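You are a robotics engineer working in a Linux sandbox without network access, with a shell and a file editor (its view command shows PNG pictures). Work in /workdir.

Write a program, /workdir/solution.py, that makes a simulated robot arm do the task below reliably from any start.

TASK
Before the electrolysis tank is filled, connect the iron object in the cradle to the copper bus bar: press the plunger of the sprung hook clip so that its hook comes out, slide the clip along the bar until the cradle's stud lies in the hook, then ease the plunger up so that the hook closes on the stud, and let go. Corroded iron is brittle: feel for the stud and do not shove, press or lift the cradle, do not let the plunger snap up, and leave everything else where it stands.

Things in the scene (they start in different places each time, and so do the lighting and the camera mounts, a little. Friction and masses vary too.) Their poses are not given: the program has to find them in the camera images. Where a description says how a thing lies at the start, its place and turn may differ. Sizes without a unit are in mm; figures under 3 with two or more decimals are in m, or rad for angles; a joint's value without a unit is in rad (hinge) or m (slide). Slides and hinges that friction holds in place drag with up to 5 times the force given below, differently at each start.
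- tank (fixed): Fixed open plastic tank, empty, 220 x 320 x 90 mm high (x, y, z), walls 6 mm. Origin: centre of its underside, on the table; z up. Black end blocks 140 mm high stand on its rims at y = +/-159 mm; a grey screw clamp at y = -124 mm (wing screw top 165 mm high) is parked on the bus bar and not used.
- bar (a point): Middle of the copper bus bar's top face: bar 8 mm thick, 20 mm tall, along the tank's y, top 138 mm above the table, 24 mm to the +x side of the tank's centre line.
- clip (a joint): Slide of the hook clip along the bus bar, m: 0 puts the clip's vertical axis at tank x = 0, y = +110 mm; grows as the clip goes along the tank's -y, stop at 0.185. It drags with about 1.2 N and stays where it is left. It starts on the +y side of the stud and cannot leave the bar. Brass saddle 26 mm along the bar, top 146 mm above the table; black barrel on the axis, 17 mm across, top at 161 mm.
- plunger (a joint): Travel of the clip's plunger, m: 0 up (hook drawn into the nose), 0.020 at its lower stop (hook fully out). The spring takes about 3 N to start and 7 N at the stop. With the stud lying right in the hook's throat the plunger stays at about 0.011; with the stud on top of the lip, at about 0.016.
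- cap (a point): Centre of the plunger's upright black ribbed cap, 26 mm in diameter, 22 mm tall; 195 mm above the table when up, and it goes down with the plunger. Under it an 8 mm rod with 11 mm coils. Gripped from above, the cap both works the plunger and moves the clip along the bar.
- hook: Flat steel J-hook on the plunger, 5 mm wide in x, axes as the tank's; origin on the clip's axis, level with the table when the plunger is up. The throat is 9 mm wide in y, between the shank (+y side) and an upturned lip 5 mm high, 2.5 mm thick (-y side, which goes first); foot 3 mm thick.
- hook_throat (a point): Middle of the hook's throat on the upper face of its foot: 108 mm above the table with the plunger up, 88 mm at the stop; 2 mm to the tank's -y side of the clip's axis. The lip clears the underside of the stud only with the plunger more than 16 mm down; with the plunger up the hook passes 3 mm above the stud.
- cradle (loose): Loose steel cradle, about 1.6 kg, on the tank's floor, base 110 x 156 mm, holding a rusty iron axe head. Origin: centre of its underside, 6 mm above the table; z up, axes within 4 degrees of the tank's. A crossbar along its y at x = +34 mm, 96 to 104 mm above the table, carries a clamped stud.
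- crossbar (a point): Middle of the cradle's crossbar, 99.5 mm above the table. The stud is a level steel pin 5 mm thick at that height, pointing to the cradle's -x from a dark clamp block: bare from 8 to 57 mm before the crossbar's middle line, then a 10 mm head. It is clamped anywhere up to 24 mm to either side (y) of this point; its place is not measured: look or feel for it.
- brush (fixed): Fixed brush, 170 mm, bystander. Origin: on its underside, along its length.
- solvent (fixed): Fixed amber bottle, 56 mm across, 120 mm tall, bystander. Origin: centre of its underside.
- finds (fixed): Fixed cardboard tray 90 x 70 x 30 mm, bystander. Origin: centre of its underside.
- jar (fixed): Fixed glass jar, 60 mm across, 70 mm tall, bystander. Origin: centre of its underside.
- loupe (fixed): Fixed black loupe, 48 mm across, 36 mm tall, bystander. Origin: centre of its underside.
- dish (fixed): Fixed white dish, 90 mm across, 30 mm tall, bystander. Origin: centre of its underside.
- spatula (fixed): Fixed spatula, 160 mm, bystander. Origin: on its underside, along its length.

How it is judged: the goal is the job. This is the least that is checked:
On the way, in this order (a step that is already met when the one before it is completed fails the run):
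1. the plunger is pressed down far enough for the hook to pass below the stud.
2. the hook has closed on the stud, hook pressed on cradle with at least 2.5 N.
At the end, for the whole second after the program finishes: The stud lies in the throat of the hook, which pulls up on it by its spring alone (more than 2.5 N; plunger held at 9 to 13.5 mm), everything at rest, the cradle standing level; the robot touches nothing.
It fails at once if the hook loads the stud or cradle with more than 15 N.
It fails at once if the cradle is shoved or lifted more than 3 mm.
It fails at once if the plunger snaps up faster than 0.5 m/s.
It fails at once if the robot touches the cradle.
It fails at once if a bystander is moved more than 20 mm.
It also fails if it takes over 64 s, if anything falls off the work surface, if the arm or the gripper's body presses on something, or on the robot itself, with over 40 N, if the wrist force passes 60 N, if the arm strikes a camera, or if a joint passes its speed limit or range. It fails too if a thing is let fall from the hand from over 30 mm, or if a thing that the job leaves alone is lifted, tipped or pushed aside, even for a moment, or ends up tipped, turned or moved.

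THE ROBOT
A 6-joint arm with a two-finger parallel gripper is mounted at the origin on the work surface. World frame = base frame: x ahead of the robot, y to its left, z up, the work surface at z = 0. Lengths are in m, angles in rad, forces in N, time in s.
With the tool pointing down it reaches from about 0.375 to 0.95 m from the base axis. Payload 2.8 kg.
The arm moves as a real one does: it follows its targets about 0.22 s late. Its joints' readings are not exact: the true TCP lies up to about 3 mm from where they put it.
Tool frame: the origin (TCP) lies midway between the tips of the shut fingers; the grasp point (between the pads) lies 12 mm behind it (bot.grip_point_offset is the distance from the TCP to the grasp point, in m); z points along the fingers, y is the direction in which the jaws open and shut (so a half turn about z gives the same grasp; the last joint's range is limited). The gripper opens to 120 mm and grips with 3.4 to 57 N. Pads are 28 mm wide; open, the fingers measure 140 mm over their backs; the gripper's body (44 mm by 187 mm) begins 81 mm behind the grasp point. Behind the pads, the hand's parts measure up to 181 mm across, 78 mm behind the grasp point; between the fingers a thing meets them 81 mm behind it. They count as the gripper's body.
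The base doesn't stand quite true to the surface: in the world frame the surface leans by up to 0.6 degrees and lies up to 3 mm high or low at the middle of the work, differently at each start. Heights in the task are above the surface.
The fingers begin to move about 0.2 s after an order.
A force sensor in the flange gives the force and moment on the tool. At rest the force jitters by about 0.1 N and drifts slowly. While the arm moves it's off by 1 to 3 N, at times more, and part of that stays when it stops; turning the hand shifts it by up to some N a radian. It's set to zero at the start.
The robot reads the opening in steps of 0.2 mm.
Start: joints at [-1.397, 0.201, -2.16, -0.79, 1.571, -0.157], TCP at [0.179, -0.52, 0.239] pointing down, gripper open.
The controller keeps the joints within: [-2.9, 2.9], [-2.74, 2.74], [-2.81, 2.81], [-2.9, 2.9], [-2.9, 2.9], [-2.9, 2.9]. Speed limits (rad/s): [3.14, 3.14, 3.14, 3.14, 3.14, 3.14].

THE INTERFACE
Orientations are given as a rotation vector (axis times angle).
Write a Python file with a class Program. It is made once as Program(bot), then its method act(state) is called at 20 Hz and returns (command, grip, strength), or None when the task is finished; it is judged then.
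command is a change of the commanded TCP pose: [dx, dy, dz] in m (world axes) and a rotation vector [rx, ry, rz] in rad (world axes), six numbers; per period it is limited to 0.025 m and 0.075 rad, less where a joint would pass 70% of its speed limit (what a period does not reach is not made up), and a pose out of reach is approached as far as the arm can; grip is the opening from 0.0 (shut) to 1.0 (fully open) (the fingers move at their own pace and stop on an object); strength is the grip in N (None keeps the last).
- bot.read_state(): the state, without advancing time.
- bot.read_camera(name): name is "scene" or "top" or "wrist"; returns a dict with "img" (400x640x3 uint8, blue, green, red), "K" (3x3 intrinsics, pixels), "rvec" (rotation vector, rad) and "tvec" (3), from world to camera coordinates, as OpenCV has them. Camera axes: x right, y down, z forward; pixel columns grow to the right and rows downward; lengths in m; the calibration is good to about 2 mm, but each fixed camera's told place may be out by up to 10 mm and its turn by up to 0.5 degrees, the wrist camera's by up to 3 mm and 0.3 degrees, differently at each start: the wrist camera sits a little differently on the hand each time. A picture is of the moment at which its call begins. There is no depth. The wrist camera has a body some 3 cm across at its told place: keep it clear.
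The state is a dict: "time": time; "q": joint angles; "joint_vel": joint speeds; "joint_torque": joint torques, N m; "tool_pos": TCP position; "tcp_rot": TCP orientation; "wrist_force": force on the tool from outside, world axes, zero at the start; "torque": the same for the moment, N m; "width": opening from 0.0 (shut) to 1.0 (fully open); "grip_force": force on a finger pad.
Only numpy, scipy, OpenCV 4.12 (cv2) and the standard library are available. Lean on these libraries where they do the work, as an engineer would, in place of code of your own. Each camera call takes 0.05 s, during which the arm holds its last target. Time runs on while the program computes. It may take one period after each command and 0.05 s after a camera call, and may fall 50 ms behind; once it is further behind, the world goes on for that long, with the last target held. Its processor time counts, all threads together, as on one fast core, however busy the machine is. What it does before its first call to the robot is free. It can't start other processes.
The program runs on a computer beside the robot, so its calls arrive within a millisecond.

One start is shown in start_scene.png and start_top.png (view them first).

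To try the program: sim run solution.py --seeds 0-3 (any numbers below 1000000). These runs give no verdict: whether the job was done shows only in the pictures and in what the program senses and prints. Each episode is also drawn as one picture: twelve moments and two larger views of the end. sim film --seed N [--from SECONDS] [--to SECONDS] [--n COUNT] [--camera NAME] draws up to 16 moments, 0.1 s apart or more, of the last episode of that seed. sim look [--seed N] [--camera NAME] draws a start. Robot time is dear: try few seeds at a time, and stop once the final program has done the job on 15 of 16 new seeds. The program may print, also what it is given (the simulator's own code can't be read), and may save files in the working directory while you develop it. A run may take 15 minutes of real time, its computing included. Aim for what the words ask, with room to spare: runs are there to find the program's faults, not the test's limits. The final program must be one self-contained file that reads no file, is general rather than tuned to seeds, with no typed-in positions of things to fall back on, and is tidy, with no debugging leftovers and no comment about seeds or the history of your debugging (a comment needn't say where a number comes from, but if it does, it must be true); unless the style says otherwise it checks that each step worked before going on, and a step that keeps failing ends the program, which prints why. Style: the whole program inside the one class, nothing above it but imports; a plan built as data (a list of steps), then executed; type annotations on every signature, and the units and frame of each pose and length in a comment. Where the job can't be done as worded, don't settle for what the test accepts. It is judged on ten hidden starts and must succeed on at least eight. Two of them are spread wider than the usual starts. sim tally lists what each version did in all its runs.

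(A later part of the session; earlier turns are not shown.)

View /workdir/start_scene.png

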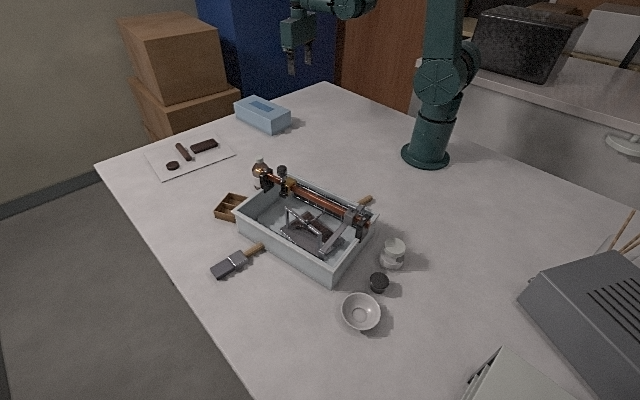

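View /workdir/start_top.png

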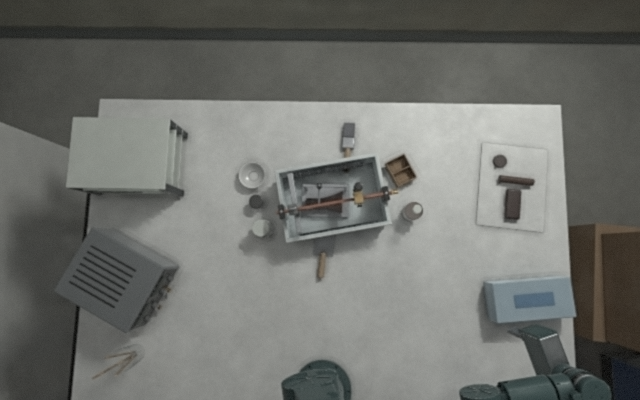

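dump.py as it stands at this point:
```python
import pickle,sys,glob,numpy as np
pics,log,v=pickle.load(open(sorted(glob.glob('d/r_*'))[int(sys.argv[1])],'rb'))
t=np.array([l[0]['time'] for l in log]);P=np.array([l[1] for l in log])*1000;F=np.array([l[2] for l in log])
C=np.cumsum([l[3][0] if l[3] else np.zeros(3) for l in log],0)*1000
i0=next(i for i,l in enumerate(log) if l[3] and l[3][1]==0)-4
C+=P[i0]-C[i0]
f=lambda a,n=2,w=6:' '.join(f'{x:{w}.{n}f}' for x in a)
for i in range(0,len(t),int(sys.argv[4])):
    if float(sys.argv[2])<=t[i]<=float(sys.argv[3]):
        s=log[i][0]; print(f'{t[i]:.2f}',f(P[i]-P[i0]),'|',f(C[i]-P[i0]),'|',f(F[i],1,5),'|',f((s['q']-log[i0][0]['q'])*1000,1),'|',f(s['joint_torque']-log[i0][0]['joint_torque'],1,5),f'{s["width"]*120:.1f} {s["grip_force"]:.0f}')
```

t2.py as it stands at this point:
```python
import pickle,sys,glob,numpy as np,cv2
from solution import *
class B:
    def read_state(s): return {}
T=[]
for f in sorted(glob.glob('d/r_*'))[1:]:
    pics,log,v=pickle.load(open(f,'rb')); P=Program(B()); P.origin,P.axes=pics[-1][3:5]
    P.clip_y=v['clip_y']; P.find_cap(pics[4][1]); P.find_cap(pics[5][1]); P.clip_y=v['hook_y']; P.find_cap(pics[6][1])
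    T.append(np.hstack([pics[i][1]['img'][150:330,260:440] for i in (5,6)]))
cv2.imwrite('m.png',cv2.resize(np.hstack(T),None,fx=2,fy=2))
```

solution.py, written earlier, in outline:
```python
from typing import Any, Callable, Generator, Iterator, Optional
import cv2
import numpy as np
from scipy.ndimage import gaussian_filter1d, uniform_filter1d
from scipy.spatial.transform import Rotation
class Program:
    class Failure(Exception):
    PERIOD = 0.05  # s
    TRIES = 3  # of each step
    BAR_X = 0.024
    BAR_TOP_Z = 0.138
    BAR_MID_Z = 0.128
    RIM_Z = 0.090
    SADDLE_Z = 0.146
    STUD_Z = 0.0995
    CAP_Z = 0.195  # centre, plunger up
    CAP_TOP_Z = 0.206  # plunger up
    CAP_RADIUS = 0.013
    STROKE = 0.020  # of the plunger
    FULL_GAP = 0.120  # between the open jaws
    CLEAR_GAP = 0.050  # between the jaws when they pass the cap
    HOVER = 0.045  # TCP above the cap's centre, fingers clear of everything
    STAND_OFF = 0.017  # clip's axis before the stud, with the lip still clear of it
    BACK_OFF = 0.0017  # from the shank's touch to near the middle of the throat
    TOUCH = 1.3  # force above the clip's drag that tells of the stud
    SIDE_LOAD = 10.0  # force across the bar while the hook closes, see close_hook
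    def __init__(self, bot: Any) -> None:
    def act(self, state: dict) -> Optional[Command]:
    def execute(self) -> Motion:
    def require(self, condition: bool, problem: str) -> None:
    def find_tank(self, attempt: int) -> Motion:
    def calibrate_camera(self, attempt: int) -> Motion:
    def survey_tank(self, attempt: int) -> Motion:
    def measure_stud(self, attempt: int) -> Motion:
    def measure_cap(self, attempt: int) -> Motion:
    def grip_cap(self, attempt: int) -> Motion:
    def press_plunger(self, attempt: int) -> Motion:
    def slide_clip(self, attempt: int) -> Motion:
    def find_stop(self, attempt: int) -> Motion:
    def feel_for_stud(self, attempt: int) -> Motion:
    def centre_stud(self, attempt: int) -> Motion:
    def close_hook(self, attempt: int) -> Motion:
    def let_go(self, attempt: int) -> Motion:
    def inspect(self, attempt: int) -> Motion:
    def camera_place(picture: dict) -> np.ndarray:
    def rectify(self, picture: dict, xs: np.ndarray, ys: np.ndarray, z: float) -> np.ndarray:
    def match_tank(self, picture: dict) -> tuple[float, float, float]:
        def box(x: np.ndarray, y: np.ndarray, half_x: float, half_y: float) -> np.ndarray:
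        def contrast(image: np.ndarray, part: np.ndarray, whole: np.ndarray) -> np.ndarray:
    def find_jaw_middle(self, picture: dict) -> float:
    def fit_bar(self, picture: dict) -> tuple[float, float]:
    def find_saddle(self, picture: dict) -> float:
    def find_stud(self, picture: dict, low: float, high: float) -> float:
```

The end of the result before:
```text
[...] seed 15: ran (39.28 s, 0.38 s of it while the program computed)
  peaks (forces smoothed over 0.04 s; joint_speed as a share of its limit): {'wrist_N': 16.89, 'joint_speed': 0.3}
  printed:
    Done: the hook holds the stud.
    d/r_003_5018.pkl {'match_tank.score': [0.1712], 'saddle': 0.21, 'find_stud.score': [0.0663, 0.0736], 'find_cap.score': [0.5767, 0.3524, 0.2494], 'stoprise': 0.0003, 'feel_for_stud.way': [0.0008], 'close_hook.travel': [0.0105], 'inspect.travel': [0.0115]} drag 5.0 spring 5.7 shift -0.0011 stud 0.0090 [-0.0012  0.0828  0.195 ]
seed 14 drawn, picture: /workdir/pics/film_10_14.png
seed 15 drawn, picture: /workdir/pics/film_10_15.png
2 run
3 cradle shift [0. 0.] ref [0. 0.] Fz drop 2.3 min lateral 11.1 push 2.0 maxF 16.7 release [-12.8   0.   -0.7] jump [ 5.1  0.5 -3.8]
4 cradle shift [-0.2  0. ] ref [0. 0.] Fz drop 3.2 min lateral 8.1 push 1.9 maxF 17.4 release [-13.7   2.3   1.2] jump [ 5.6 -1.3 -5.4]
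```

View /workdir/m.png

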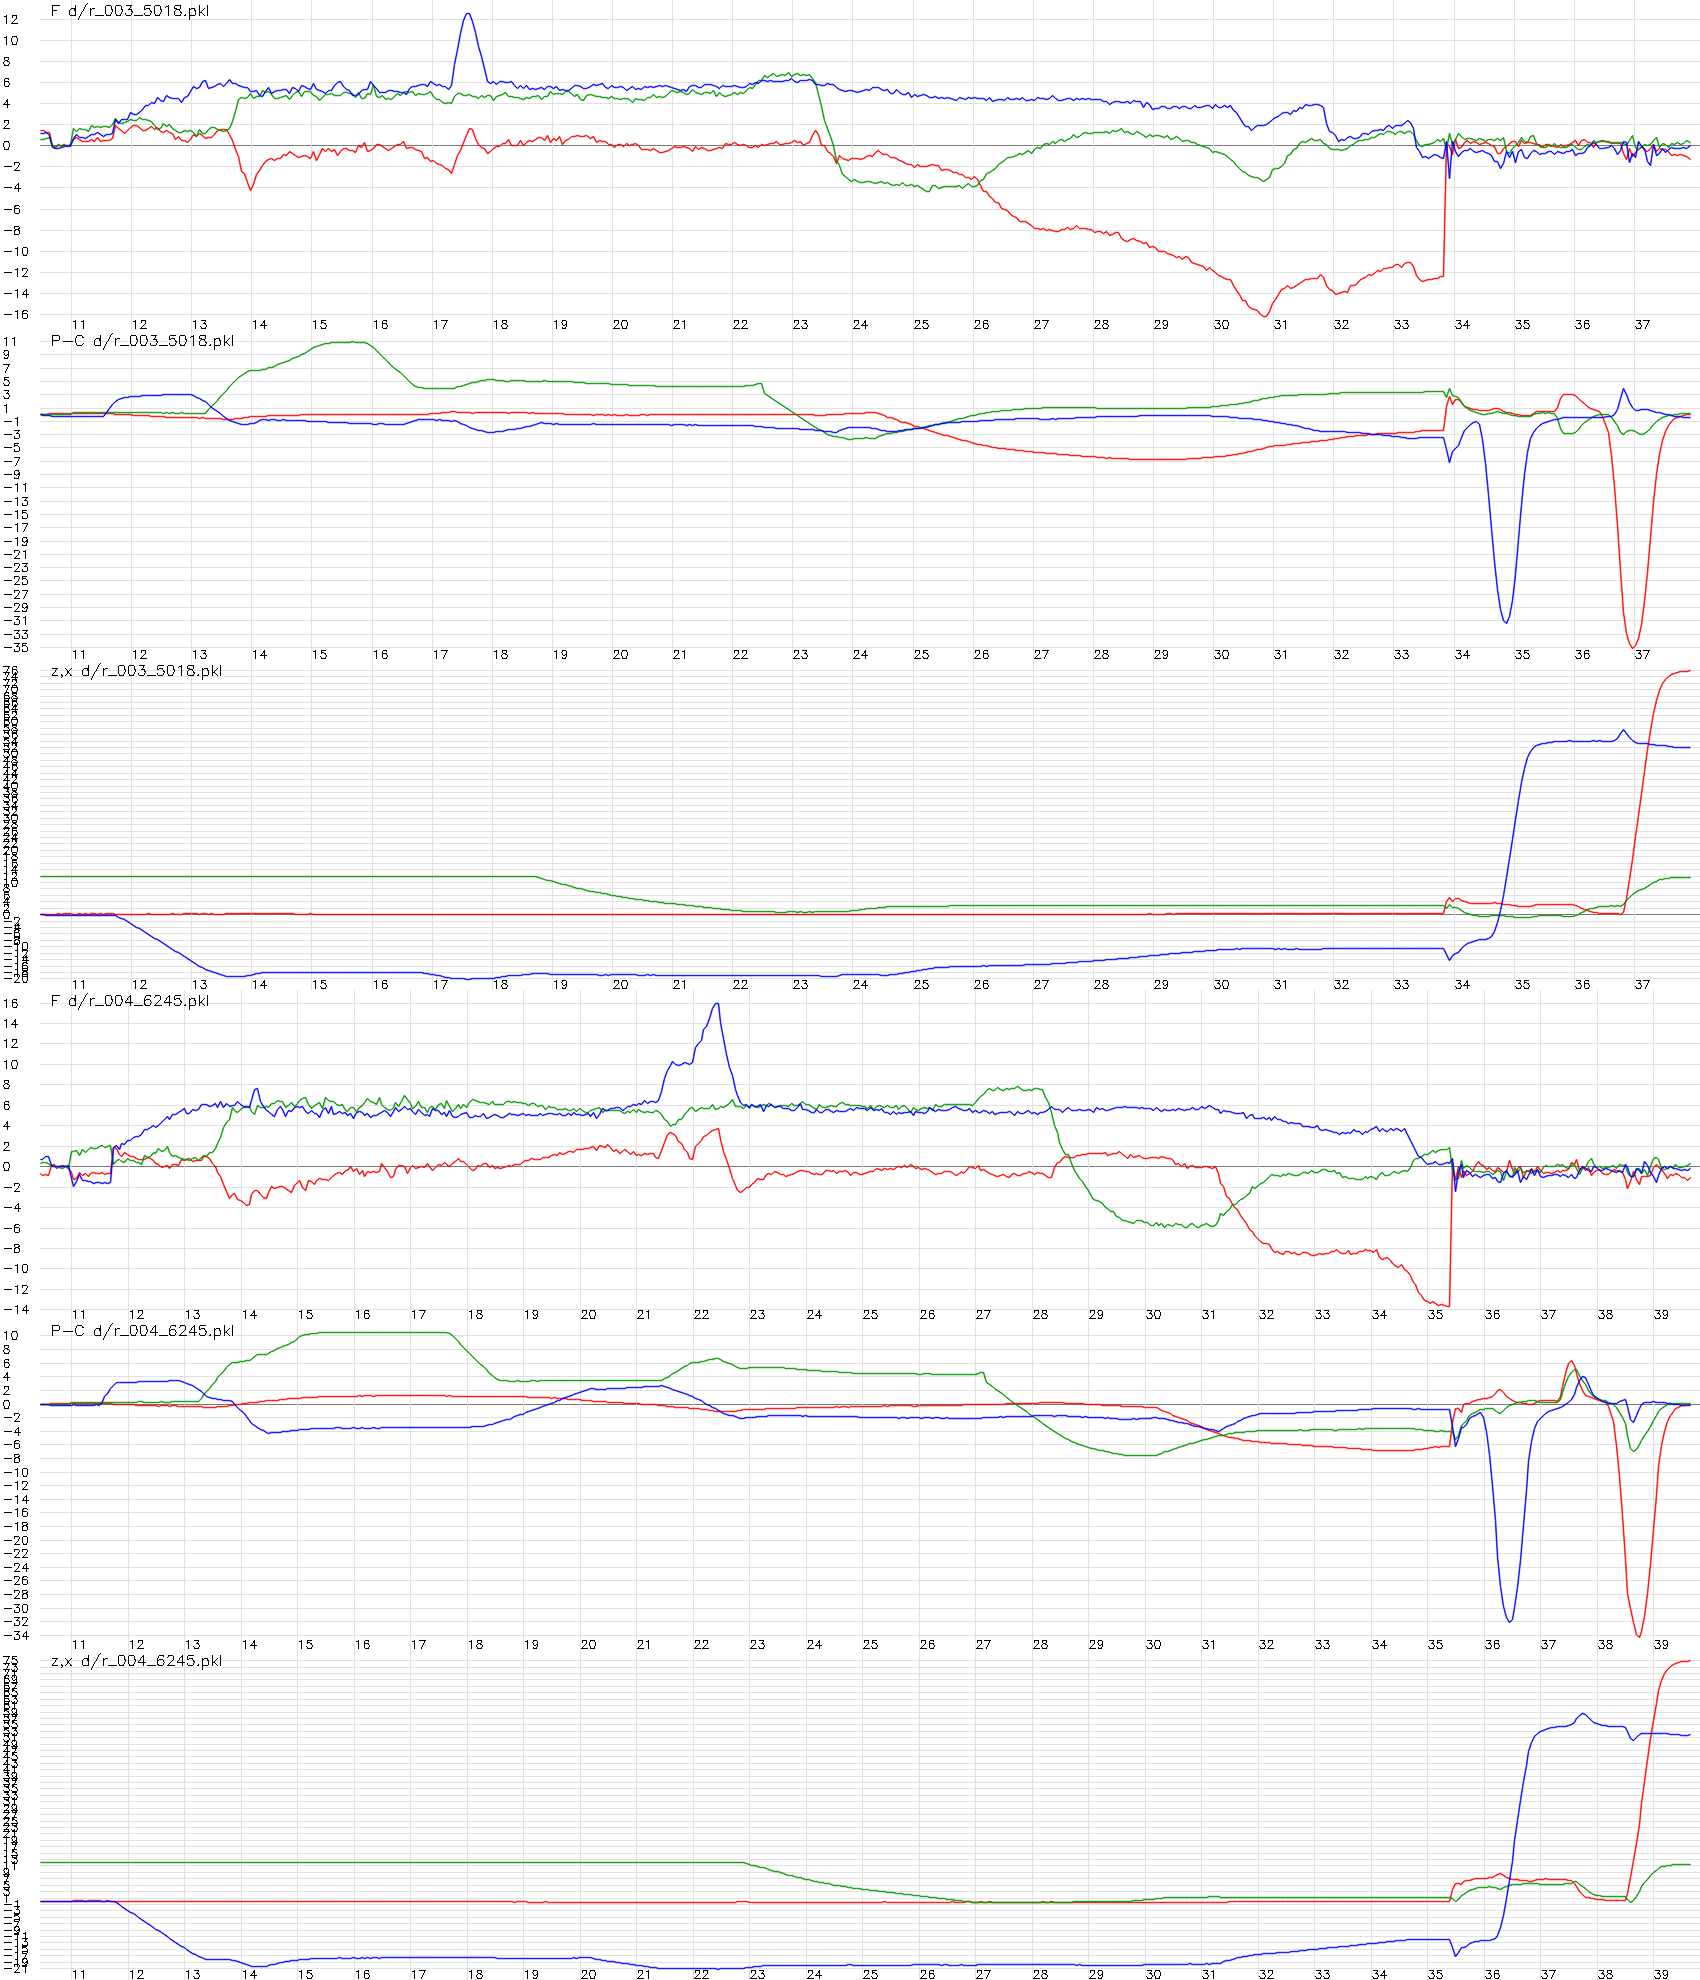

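```bash
cd /workdir; python3 dump.py 4 34.9 35.8 1; echo; python3 dump.py 3 33.4 34.2 1; sim film --seed 14 --from 35.1 --to 36.2 --n 12 --camera wrist
```

```text
34.94  -0.00 -122.74 -11.83 |   6.58 -118.92 -11.08 | -13.1   1.2   0.5 |  146.7  -82.2 -208.0 -136.0   10.9  144.6 | -21.3 -27.9  -6.1   8.6  -1.0  -1.7 25.2 35
34.99   0.03 -122.72 -11.88 |   6.53 -118.88 -11.07 | -13.2   1.2   0.2 |  146.7  -82.1 -208.0 -135.8   10.9  144.6 | -21.3 -27.9  -5.8   8.6  -1.0  -1.7 25.2 35
35.04   0.03 -122.72 -11.87 |   6.47 -118.84 -11.05 | -13.4   1.4   0.3 |  146.7  -82.1 -207.9 -135.7   11.0  144.6 | -21.3 -27.9  -5.5   8.6  -1.1  -1.8 25.2 35
35.09   0.02 -122.75 -11.85 |   6.41 -118.79 -11.03 | -13.2   1.6   0.3 |  146.7  -82.2 -207.9 -135.6   11.0  144.6 | -21.3 -27.9  -5.2   8.6  -1.0  -1.7 25.2 35
35.14   0.06 -122.72 -11.87 |   6.35 -118.75 -11.01 | -13.4   1.4   0.5 |  146.6  -82.2 -207.9 -135.6   11.0  144.6 | -21.3 -27.8  -4.8   8.7  -1.0  -1.7 25.2 35
35.19   0.03 -122.73 -11.84 |   6.35 -118.75 -11.01 | -13.5   1.6   0.2 |  146.7  -82.2 -207.8 -135.5   11.0  144.7 | -21.3 -27.5  -4.4   8.7  -1.1  -1.8 25.2 35
35.24   0.05 -122.70 -11.86 |   6.35 -118.75 -11.01 | -13.5   1.6   0.2 |  146.6  -82.2 -207.8 -135.4   11.0  144.6 | -21.3 -27.3  -4.0   8.7  -1.0  -1.8 25.2 35
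35.29   0.05 -122.73 -11.87 |   6.35 -118.75 -11.01 | -13.6   1.6   0.3 |  146.7  -82.2 -207.8 -135.3   11.0  144.6 | -21.3 -27.1  -3.8   8.7  -1.0  -1.7 25.2 35
35.34   0.05 -122.75 -11.87 |   6.35 -118.75 -11.01 | -13.7   1.7   0.4 |  146.7  -82.2 -207.8 -135.3   11.0  144.6 | -21.3 -27.0  -3.6   8.8  -1.0  -1.7 25.2 35
35.39   0.06 -122.74 -11.87 |   6.35 -118.75 -11.01 | -13.7   1.8   0.3 |  146.7  -82.2 -207.8 -135.2   11.0  144.6 | -21.3 -27.0  -3.4   8.8  -1.1  -1.7 25.2 35
35.44   3.66 -122.84 -14.29 |   6.35 -118.75 -11.01 |   0.4  -0.3   0.8 |  145.5  -82.5 -211.3 -129.6    5.9  143.8 | -19.3 -26.9  -2.4   6.1  -1.1  -1.5 31.6 0
35.49   5.64 -123.99 -17.31 |   6.35 -118.75 -11.01 |  -1.3  -1.3  -2.5 |  145.0  -80.1 -212.6 -124.5    6.5  143.5 | -18.5 -33.8   1.0   5.0  -1.5  -1.6 42.1 0
35.54   5.63 -123.30 -16.03 |   6.35 -118.75 -11.01 |  -0.0  -1.1  -0.5 |  144.3  -82.3 -212.5 -124.2    5.8  142.5 | -19.2 -32.6   1.2   5.7  -1.9  -1.6 47.3 0
35.59   5.17 -121.95 -14.43 |   6.35 -118.75 -11.01 |  -1.1   0.6   0.2 |  143.3  -83.9 -211.3 -124.9    4.9  142.0 | -18.5 -29.5   1.8   6.3  -2.0  -1.5 49.0 0
35.64   6.21 -121.66 -14.45 |   6.35 -118.75 -11.01 |  -0.4  -0.2  -1.1 |  142.4  -85.1 -212.5 -123.4    3.7  141.6 | -18.3 -29.6   2.5   5.9  -1.9  -1.6 49.7 0
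35.69   6.43 -121.12 -13.99 |   6.35 -118.75 -11.01 |  -0.8   0.1  -0.4 |  141.7  -86.0 -212.1 -122.3    3.2  141.3 | -18.6 -31.3   3.4   5.8  -1.9  -1.5 49.9 0
35.74   6.47 -120.44 -13.14 |   6.35 -118.75 -11.01 |  -0.7  -0.1  -0.6 |  141.0  -87.3 -212.0 -122.3    2.5  141.0 | -18.2 -29.5   4.1   6.1  -1.9  -1.6 49.9 0
35.79   6.72 -120.20 -12.88 |   6.35 -118.75 -11.01 |  -0.5  -0.4  -1.0 |  140.6  -88.1 -212.1 -121.7    2.1  140.8 | -18.5 -29.7   4.8   6.0  -1.9  -1.6 49.9 0

33.42   0.36 -70.74 -10.47 |   2.86 -74.12  -7.03 | -12.7   0.1  -0.6 |  138.2  113.4  104.9  -10.1   -5.8  141.8 |  20.3 -36.7   9.6   8.4   0.0   1.2 25.2 35
33.48   0.37 -70.74 -10.45 |   2.81 -74.14  -7.05 | -12.8  -0.1  -1.1 |  138.2  113.3  105.0   -9.8   -5.8  141.8 |  20.2 -37.0   9.6   8.4  -0.0   1.2 25.2 35
33.52   0.38 -70.72 -10.47 |   2.76 -74.16  -7.06 | -12.8   0.1  -1.1 |  138.2  113.3  105.0   -9.6   -5.8  141.8 |  20.1 -37.0   9.6   8.3  -0.1   1.1 25.2 35
33.58   0.38 -70.72 -10.47 |   2.71 -74.18  -7.08 | -12.7   0.1  -1.2 |  138.2  113.3  105.1   -9.5   -5.8  141.8 |  20.0 -36.9   9.7   8.3  -0.0   1.2 25.2 35
33.62   0.38 -70.72 -10.47 |   2.71 -74.18  -7.08 | -12.7   0.3  -1.0 |  138.2  113.3  105.1   -9.3   -5.9  141.8 |  20.0 -36.6   9.7   8.3  -0.0   1.1 25.2 35
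33.67   0.35 -70.73 -10.45 |   2.71 -74.18  -7.08 | -12.6   0.3  -0.8 |  138.2  113.3  105.3   -9.2   -5.9  141.8 |  19.9 -36.2   9.8   8.3  -0.0   1.1 25.2 35
33.73   0.35 -70.75 -10.43 |   2.71 -74.18  -7.08 | -12.6   0.6  -0.9 |  138.2  113.3  105.3   -9.1   -5.8  141.8 |  19.9 -36.0   9.8   8.3  -0.0   1.1 25.2 35
33.77   0.39 -70.74 -10.47 |   2.71 -74.18  -7.08 | -12.4   0.4  -1.1 |  138.3  113.3  105.3   -9.0   -5.8  141.8 |  19.9 -35.8   9.9   8.3  -0.0   1.1 25.2 35
33.83   0.35 -70.74 -10.46 |   2.71 -74.18  -7.08 | -12.4   0.7  -1.2 |  138.3  113.3  105.4   -9.0   -5.9  141.8 |  19.9 -35.7   9.9   8.2  -0.0   1.1 25.2 35
33.88   3.97 -71.54 -12.35 |   2.71 -74.18  -7.08 |   0.2  -0.3   0.4 |  140.0  113.4  102.8   -4.6    1.3  142.3 |  19.3 -35.6  10.0   6.2  -0.0   1.1 31.4 0
33.92   5.49 -70.28 -14.22 |   2.71 -74.18  -7.08 |  -0.0   1.2  -3.1 |  140.0  114.3  101.8    0.5    0.1  142.2 |  18.3 -43.3  12.8   4.8  -0.2   1.3 42.1 0
33.98   4.23 -71.27 -12.57 |   2.71 -74.18  -7.08 |  -0.8   0.2   0.4 |  140.1  112.9  103.8   -0.4    0.7  142.3 |  20.4 -41.3  15.2   6.1  -0.2   1.4 47.3 0
34.02   4.94 -71.46 -12.19 |   2.71 -74.18  -7.08 |   0.6   0.6  -0.6 |  141.1  111.1  102.9    0.5    0.9  142.2 |  18.4 -37.2  16.5   6.2  -0.3   1.5 49.0 0
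34.08   4.99 -71.61 -11.68 |   2.71 -74.18  -7.08 |  -0.3   1.2  -1.0 |  141.5  109.7  103.5    2.4    0.7  142.4 |  19.2 -39.3  16.8   5.8  -0.4   1.6 49.7 0
34.12   4.51 -72.38 -10.48 |   2.71 -74.18  -7.08 |  -0.2   0.8  -0.6 |  142.3  108.1  104.8    2.7    0.9  143.0 |  18.7 -37.8  16.0   6.0  -0.5   1.5 49.9 0
34.17   3.97 -72.94  -9.52 |   2.71 -74.18  -7.08 |   0.3   0.6  -0.4 |  142.7  107.0  106.1    3.2    0.8  143.2 |  19.0 -37.8  15.5   6.1  -0.6   1.5 49.9 0
picture: /workdir/pics/part_0_14.png
```

```bash
cd /workdir; for s in 12 18 24 26 8; do sim run dev.py --seeds $s & sleep 8; done; wait; python3 rep.py 5
```

View /workdir/m2.png

View /workdir/pics/film_10_15.png

```text
seed 12: ran (42.82 s, 0.12 s of it while the program computed)
  peaks (forces smoothed over 0.04 s; joint_speed as a share of its limit): {'wrist_N': 16.55, 'joint_speed': 0.31}
  printed:
    Done: the hook holds the stud.
    d/r_005_5457.pkl {'match_tank.score': [0.1962], 'saddle': 0.23, 'find_stud.score': [0.0401, 0.0399], 'find_cap.score': [0.3472, 0.3256, 0.2999], 'stoprise': -0.0002, 'feel_for_stud.way': [-0.0003], 'close_hook.travel': [0.0107], 'inspect.travel': [0.0126]} drag 6.6 spring 5.7 shift 0.0014 stud 0.0055 [-0.0008  0.0988  0.195 ]
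seed 24: ran (35.64 s, 0.19 s of it while the program computed)
  peaks (forces smoothed over 0.04 s; joint_speed as a share of its limit): {'wrist_N': 15.94, 'joint_speed': 0.27}
  printed:
    Done: the hook holds the stud.
    d/r_006_4536.pkl {'match_tank.score': [0.1899], 'saddle': 0.27, 'find_stud.score': [0.0746, 0.0714], 'find_cap.score': [0.4825, 0.3724, 0.3414], 'stoprise': 0.0006, 'feel_for_stud.way': [0.002], 'close_hook.travel': [0.0106], 'inspect.travel': [0.0148]} drag 3.0 spring 5.5 shift -0.0003 stud 0.0020 [0.    0.089 0.195]
seed 18: ran (39.78 s, 0.12 s of it while the program computed)
  peaks (forces smoothed over 0.04 s; joint_speed as a share of its limit): {'wrist_N': 14.4, 'joint_speed': 0.27}
  printed:
    Could not confirm that the hook holds (try 1 of 3): the cap has come back up.
    Done: the hook holds the stud.
    d/r_007_6198.pkl {'match_tank.score': [0.1974], 'saddle': 0.25, 'find_stud.score': [0.1057, 0.1001], 'find_cap.score': [0.7004, 0.3563, 0.3066, 0.3563, 0.2909], 'stoprise': 0.0005, 'feel_for_stud.way': [0.0005], 'close_hook.travel': [0.0106], 'inspect.travel': [0.001, 0.0071]} drag 4.7 spring 5.9 shift 0.0020 stud -0.0420 [-0.002   0.0644  0.195 ]
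seed 12 drawn, picture: /workdir/pics/film_11_12.png
1 run
seed 24 drawn, picture: /workdir/pics/film_13_24.png
1 run
seed 18 drawn, picture: /workdir/pics/film_12_18.png
1 run
seed 26: ran (38.05 s, 0.3 s of it while the program computed)
  peaks (forces smoothed over 0.04 s; joint_speed as a share of its limit): {'wrist_N': 17.74, 'joint_speed': 0.25}
  printed:
    Done: the hook holds the stud.
    d/r_008_5870.pkl {'match_tank.score': [0.1716], 'saddle': 0.26, 'find_stud.score': [0.1103, 0.0991], 'find_cap.score': [0.4251, 0.3924, 0.4223], 'stoprise': -0.0003, 'feel_for_stud.way': [-0.0005], 'close_hook.travel': [0.0108], 'inspect.travel': [0.0126]} drag 6.8 spring 5.3 shift 0.0008 stud 0.0225 [-0.0024  0.074   0.195 ]
seed 26 drawn, picture: /workdir/pics/film_14_26.png
1 run
seed 8: ran (38.73 s, 0.13 s of it while the program computed)
  peaks (forces smoothed over 0.04 s; joint_speed as a share of its limit): {'wrist_N': 15.93, 'joint_speed': 0.31}
  printed:
    Could not confirm that the hook holds (try 1 of 3): the cap has come back up.
    Could not confirm that the hook holds (try 2 of 3): the cap has come back up.
    Could not confirm that the hook holds (try 3 of 3): the cap has come back up.
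    Giving up.
    d/r_009_5212.pkl {'match_tank.score': [0.2062], 'saddle': 0.27, 'find_stud.score': [0.0957, 0.0939], 'find_cap.score': [0.5932, 0.3303, 0.3145, 0.3303, 0.2739, 0.3303, 0.2759], 'stoprise': -0.0001, 'feel_for_stud.way': [-0.0008], 'close_hook.travel': [0.0107], 'inspect.travel': [0.003, 0.004, 0.003]} drag 2.0 spring 5.6 shift 0.0007 stud -0.0360 [-0.0016  0.063   0.195 ]
seed 8 drawn, picture: /workdir/pics/film_15_8.png
1 run
5 cradle shift [ 0.2 -1. ] ref [0. 0.] Fz drop 2.1 min lateral 11.5 push 1.7 maxF 16.4 release [-12.9  -0.2   0.7] jump [ 5.6  0.3 -4.8]
6 cradle shift [-0.2 -0.2] ref [0. 0.] Fz drop 4.4 min lateral 7.8 push 1.9 maxF 15.2 release [-14.9   0.1   0.2] jump [ 7.  -0.3 -5.6]
7 cradle shift [-0.4  0. ] ref [0. 0.] Fz drop 3.2 min lateral 8.4 push 1.9 maxF 14.1 release [-13.6  -1.5   1.6] jump [ 6.8 -0.  -5.8]
8 cradle shift [0. 0.] ref [0. 0.] Fz drop 3.4 min lateral 8.2 push 2.1 maxF 17.4 release [-13.9   1.3   1.6] jump [ 6.  -0.8 -5.7]
9 cradle shift [3.  0.2] ref [-0.4 -0.2] Fz drop 3.7 min lateral 7.8 push 2.2 maxF 15.8 release [-13.5   2.5   1.2] jump [ 6.4 -1.8 -5.8]
```

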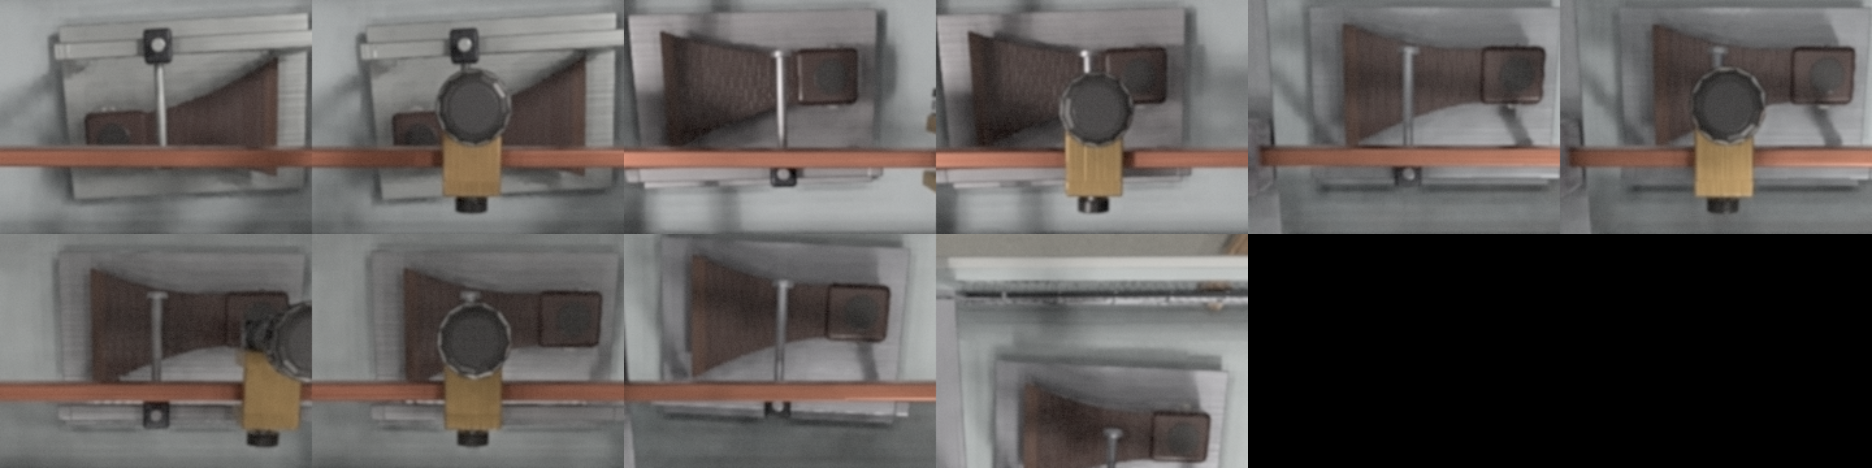

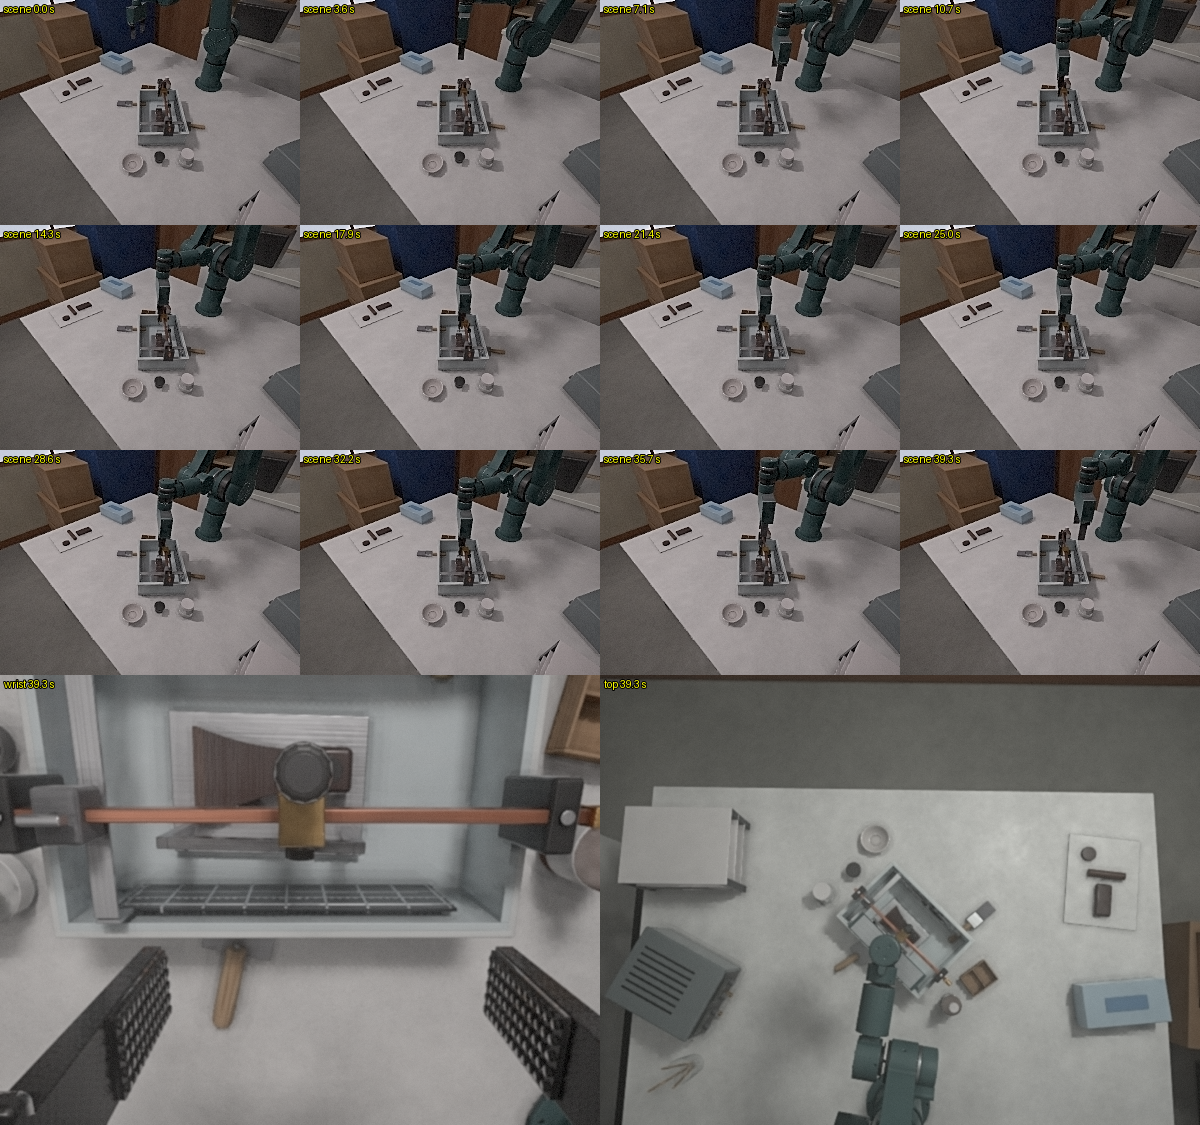

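```bash
cd /workdir; cat > t2.py <<'E'
import pickle,sys,glob,numpy as np,cv2
from solution import *
class B:
    def read_state(s): return {}
T=[]
for f in sorted(glob.glob('d/r_*'))[3:]:
    pics,log,v=pickle.load(open(f,'rb')); P=Program(B()); P.origin,P.axes=pics[-1][3:5]
    g=np.arange(-.055,.035,.0004);h=np.arange(-.035,.035,.0004)
    T.append(np.vstack([np.exp(P.rectify(pics[i][1],g,y+h,.206))*1.5-8 for i,y in ((5,v['cap'][1]),(6,v['hook_y']))]))
cv2.imwrite('m.png',cv2.resize(np.hstack(T),None,fx=1.5,fy=1.5).clip(0,255).astype(np.uint8))
E
python3 t2.py
```

View /workdir/m.png

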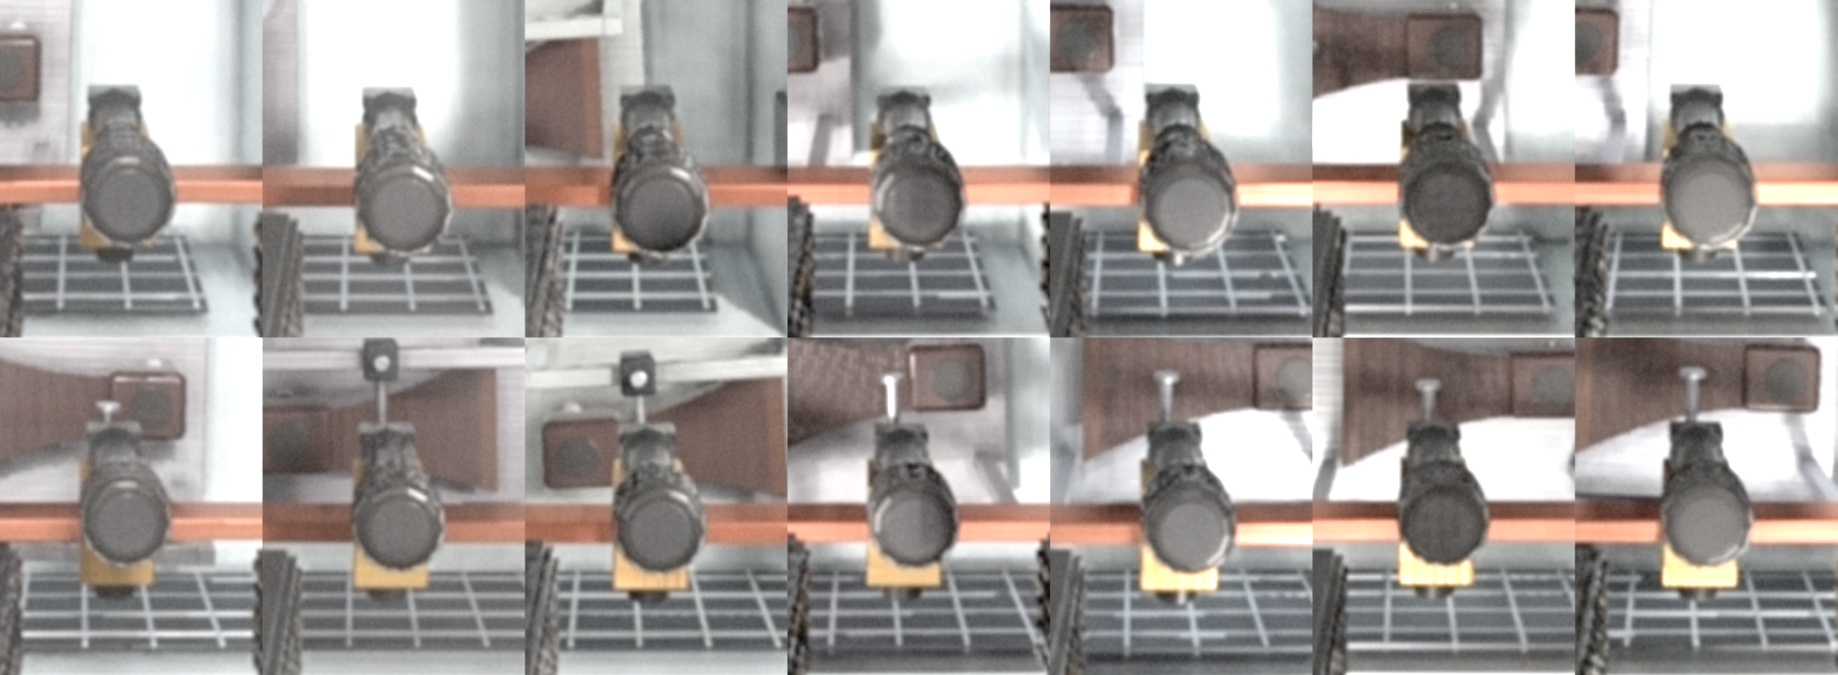

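```bash
cd /workdir; cat > t3.py <<'E'
import pickle,sys,glob,numpy as np,cv2
from solution import *
class B:
    def read_state(s): return {}
def stud(self,picture,low,high,lam,x0=-.024,x1=.017):
    cell = 0.00025
    xs, ys = np.arange(x0, x1, 0.001), np.arange(low - 0.015, high + 0.015, cell)
    image = gaussian_filter1d(self.rectify(picture, xs, ys, self.STUD_Z),2,axis=1)
    steel = np.minimum(image[..., 0] - image[..., 2], 0)
    width = 20
    band = uniform_filter1d(steel, width - 3, axis=1)
    ridge = band - np.maximum(np.roll(band, width, axis=1), np.roll(band, -width, axis=1))
    edge=uniform_filter1d(np.minimum(abs(np.gradient(image.mean(2),axis=1)),0.04),5,axis=1)
    ridge=ridge+lam*np.minimum(np.roll(edge,width//2,axis=1),np.roll(edge,-width//2,axis=1))
    S=[]
    for slope in np.linspace(-0.3, 0.3, 31):
        scores = np.mean([np.interp(ys + slope * x, ys, row) for x, row in zip(xs, ridge)], axis=0)
        scores[(ys < low) | (ys > high)] = 0; S.append(scores)
    S=np.array(S);m=S.max(0);y=ys[m.argmax()]
    return '%6.1f s%5.2f %.3f/%.3f'%(y*1e3,-.3+.02*S[:,m.argmax()].argmax(),m.max(),m[abs(ys-y)>.006].max())
for f in sorted(glob.glob('d/r_*'))[1:]:
    pics,log,v=pickle.load(open(f,'rb')); P=Program(B()); P.origin,P.axes=pics[-1][3:5]
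    for i in (2,3,4):
        p=dict(pics[i][1]);p['tvec']=np.ravel(p['tvec'])+[v['camera_shift'],0,0]
        print(f[2:7],i,'%.1f'%(1e3*v['contact_y']),' | '.join(stud(P,p,-.095,v['cap'][1]-.012,l) for l in (0,1,2)))
    c=.0004;g=np.arange(-30,31)*c;G=np.arange(-55,56)*c
    a=P.rectify(pics[5][1],v['cap'][0]+.004+g,v['cap'][1]+g,.206);b=P.rectify(pics[6][1],v['cap'][0]+.004+G,v['hook_y']+G,.206)
    _,m,_,(j,i)=cv2.minMaxLoc(cv2.matchTemplate(b,a,cv2.TM_CCOEFF_NORMED));print('   match',m,(i-25)*.4,(j-25)*.4, (25-i)*.4*196/76)
for f in sorted(glob.glob('d/v_*')):
    b,p,l=pickle.load(open(f,'rb')); P=Program(B())
    P.origin=np.array([b[1],b[2],0]); P.axes=Rotation.from_rotvec([0,0,b[3]])
    o,a=P.fit_bar(p[0]);P.origin+=P.axes.apply([o,0,0]);P.axes=P.axes*Rotation.from_rotvec([0,0,a]);cy=P.find_saddle(p[0])
    for i in (0,2): print(f,' | '.join(stud(P,p[i],-.095,cy-.012,l) for l in (0,1,2)))
E
python3 t3.py
```

```text
r_001 2 -6.2   -7.7 s 0.00 0.066/0.011 |   -8.0 s 0.00 0.100/0.017 |   -8.2 s 0.00 0.134/0.038
r_001 3 -6.2   -7.5 s-0.02 0.077/0.009 |   -7.5 s 0.00 0.109/0.019 |   -7.5 s 0.00 0.143/0.038
r_001 4 -6.2   -8.7 s 0.00 0.068/0.010 |   -8.7 s 0.00 0.101/0.013 |   -8.7 s 0.02 0.135/0.025
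   match 0.8021013140678406 -4.800000000000001 -0.4 12.378947368421056
r_002 2 -36.9  -37.0 s 0.04 0.060/0.004 |  -37.0 s 0.04 0.087/0.012 |  -36.7 s 0.02 0.114/0.025
r_002 3 -36.9  -36.5 s 0.02 0.059/0.002 |  -36.5 s 0.04 0.086/0.007 |  -36.5 s 0.06 0.113/0.015
r_002 4 -36.9  -37.5 s 0.00 0.064/0.006 |  -37.5 s 0.00 0.095/0.010 |  -37.5 s 0.00 0.126/0.014
   match 0.46495887637138367 -5.2 -1.2000000000000002 13.410526315789474
r_003 2 9.8    8.5 s-0.06 0.048/0.009 |    8.5 s-0.04 0.073/0.012 |    8.3 s-0.02 0.098/0.015
r_003 3 9.8    9.0 s 0.00 0.055/0.008 |    8.8 s 0.00 0.079/0.011 |    8.8 s 0.00 0.103/0.020
r_003 4 9.8    8.8 s-0.06 0.049/0.011 |    8.5 s-0.04 0.069/0.012 |    8.5 s-0.04 0.090/0.016
   match 0.5345447063446045 -4.4 -0.4 11.347368421052632
r_004 2 -36.9  -37.0 s 0.04 0.059/0.005 |  -37.0 s 0.04 0.086/0.012 |  -37.0 s 0.04 0.113/0.024
r_004 3 -36.9  -36.5 s 0.02 0.058/0.003 |  -36.5 s 0.04 0.084/0.007 |  -36.5 s 0.06 0.110/0.016
r_004 4 -36.9  -37.2 s-0.02 0.061/0.005 |  -37.5 s 0.00 0.091/0.009 |  -37.5 s 0.00 0.122/0.015
   match 0.46274909377098083 -4.800000000000001 -1.2000000000000002 12.378947368421056
r_005 2 5.2    4.5 s 0.10 0.047/0.006 |    4.8 s 0.08 0.072/0.017 |    5.3 s 0.04 0.099/0.033
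r_005 3 5.2    5.3 s 0.06 0.047/0.004 |    5.0 s 0.08 0.073/0.016 |    5.0 s 0.08 0.100/0.034
r_005 4 5.2    3.8 s 0.06 0.030/0.001 |    3.5 s 0.08 0.055/0.015 |    3.5 s 0.08 0.080/0.031
   match 0.6022946834564209 -4.800000000000001 0.0 12.378947368421056
r_006 2 4.0    2.0 s 0.04 0.070/0.011 |    1.5 s 0.02 0.102/0.016 |    1.3 s 0.00 0.137/0.032
r_006 3 4.0    2.0 s 0.02 0.068/0.011 |    1.8 s 0.02 0.100/0.016 |    1.8 s 0.02 0.133/0.032
r_006 4 4.0    2.0 s 0.00 0.065/0.011 |    2.0 s 0.00 0.095/0.016 |    1.8 s 0.00 0.127/0.031
   match 0.6848263144493103 -4.0 -1.6 10.31578947368421
r_007 2 -41.5  -42.7 s 0.00 0.095/0.008 |  -42.7 s 0.00 0.127/0.013 |  -42.5 s 0.02 0.160/0.019
r_007 3 -41.5  -42.0 s 0.00 0.092/0.007 |  -42.0 s 0.00 0.122/0.015 |  -42.2 s 0.00 0.153/0.030
r_007 4 -41.5  -43.7 s 0.00 0.126/0.013 |  -43.7 s 0.00 0.161/0.024 |  -43.7 s 0.00 0.196/0.039
   match 0.6843822002410889 -4.0 0.4 10.31578947368421
r_008 2 22.0   22.3 s 0.00 0.086/0.003 |   22.3 s 0.00 0.118/0.014 |   22.3 s 0.00 0.149/0.028
r_008 3 22.0   22.5 s 0.00 0.077/0.000 |   22.5 s 0.00 0.111/0.009 |   22.5 s 0.00 0.144/0.020
r_008 4 22.0   22.5 s 0.00 0.096/0.000 |   22.3 s 0.00 0.129/0.008 |   22.3 s 0.00 0.162/0.016
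   match 0.7990254759788513 -4.4 -0.8 11.347368421052632
r_009 2 -36.8  -36.5 s-0.04 0.092/0.009 |  -36.5 s-0.04 0.120/0.014 |  -36.5 s-0.04 0.148/0.028
r_009 3 -36.8  -36.2 s-0.04 0.091/0.008 |  -36.2 s-0.04 0.124/0.014 |  -36.2 s-0.04 0.156/0.026
r_009 4 -36.8  -36.5 s-0.04 0.109/0.009 |  -36.5 s-0.04 0.138/0.012 |  -36.7 s-0.06 0.167/0.017
   match 0.6421918869018555 0.0 0.0 0.0
d/v_502_135.pkl    7.8 s-0.18 0.021/0.007 |    8.8 s-0.04 0.043/0.010 |    9.0 s-0.04 0.066/0.014
d/v_502_135.pkl    6.8 s-0.26 0.020/0.010 |    9.3 s-0.04 0.035/0.012 |    9.3 s-0.04 0.059/0.014
d/v_550_192.pkl   -8.2 s-0.04 0.039/0.024 |   -8.0 s-0.02 0.070/0.037 |   -8.0 s-0.02 0.101/0.051
d/v_550_192.pkl   -6.2 s 0.00 0.038/0.025 |   -7.2 s-0.04 0.063/0.040 |   -7.2 s-0.04 0.090/0.052
d/v_578_186.pkl   21.5 s 0.02 0.058/0.000 |   21.0 s 0.00 0.094/0.015 |   21.0 s 0.00 0.130/0.028
d/v_578_186.pkl   20.0 s-0.06 0.052/0.024 |   21.0 s 0.00 0.086/0.021 |   21.0 s 0.00 0.121/0.034
d/v_626_201.pkl  -36.5 s 0.02 0.077/0.008 |  -36.2 s 0.02 0.106/0.012 |  -36.2 s 0.02 0.138/0.021
d/v_626_201.pkl  -36.2 s 0.00 0.088/0.008 |  -36.2 s 0.00 0.118/0.015 |  -36.0 s 0.02 0.148/0.029
```

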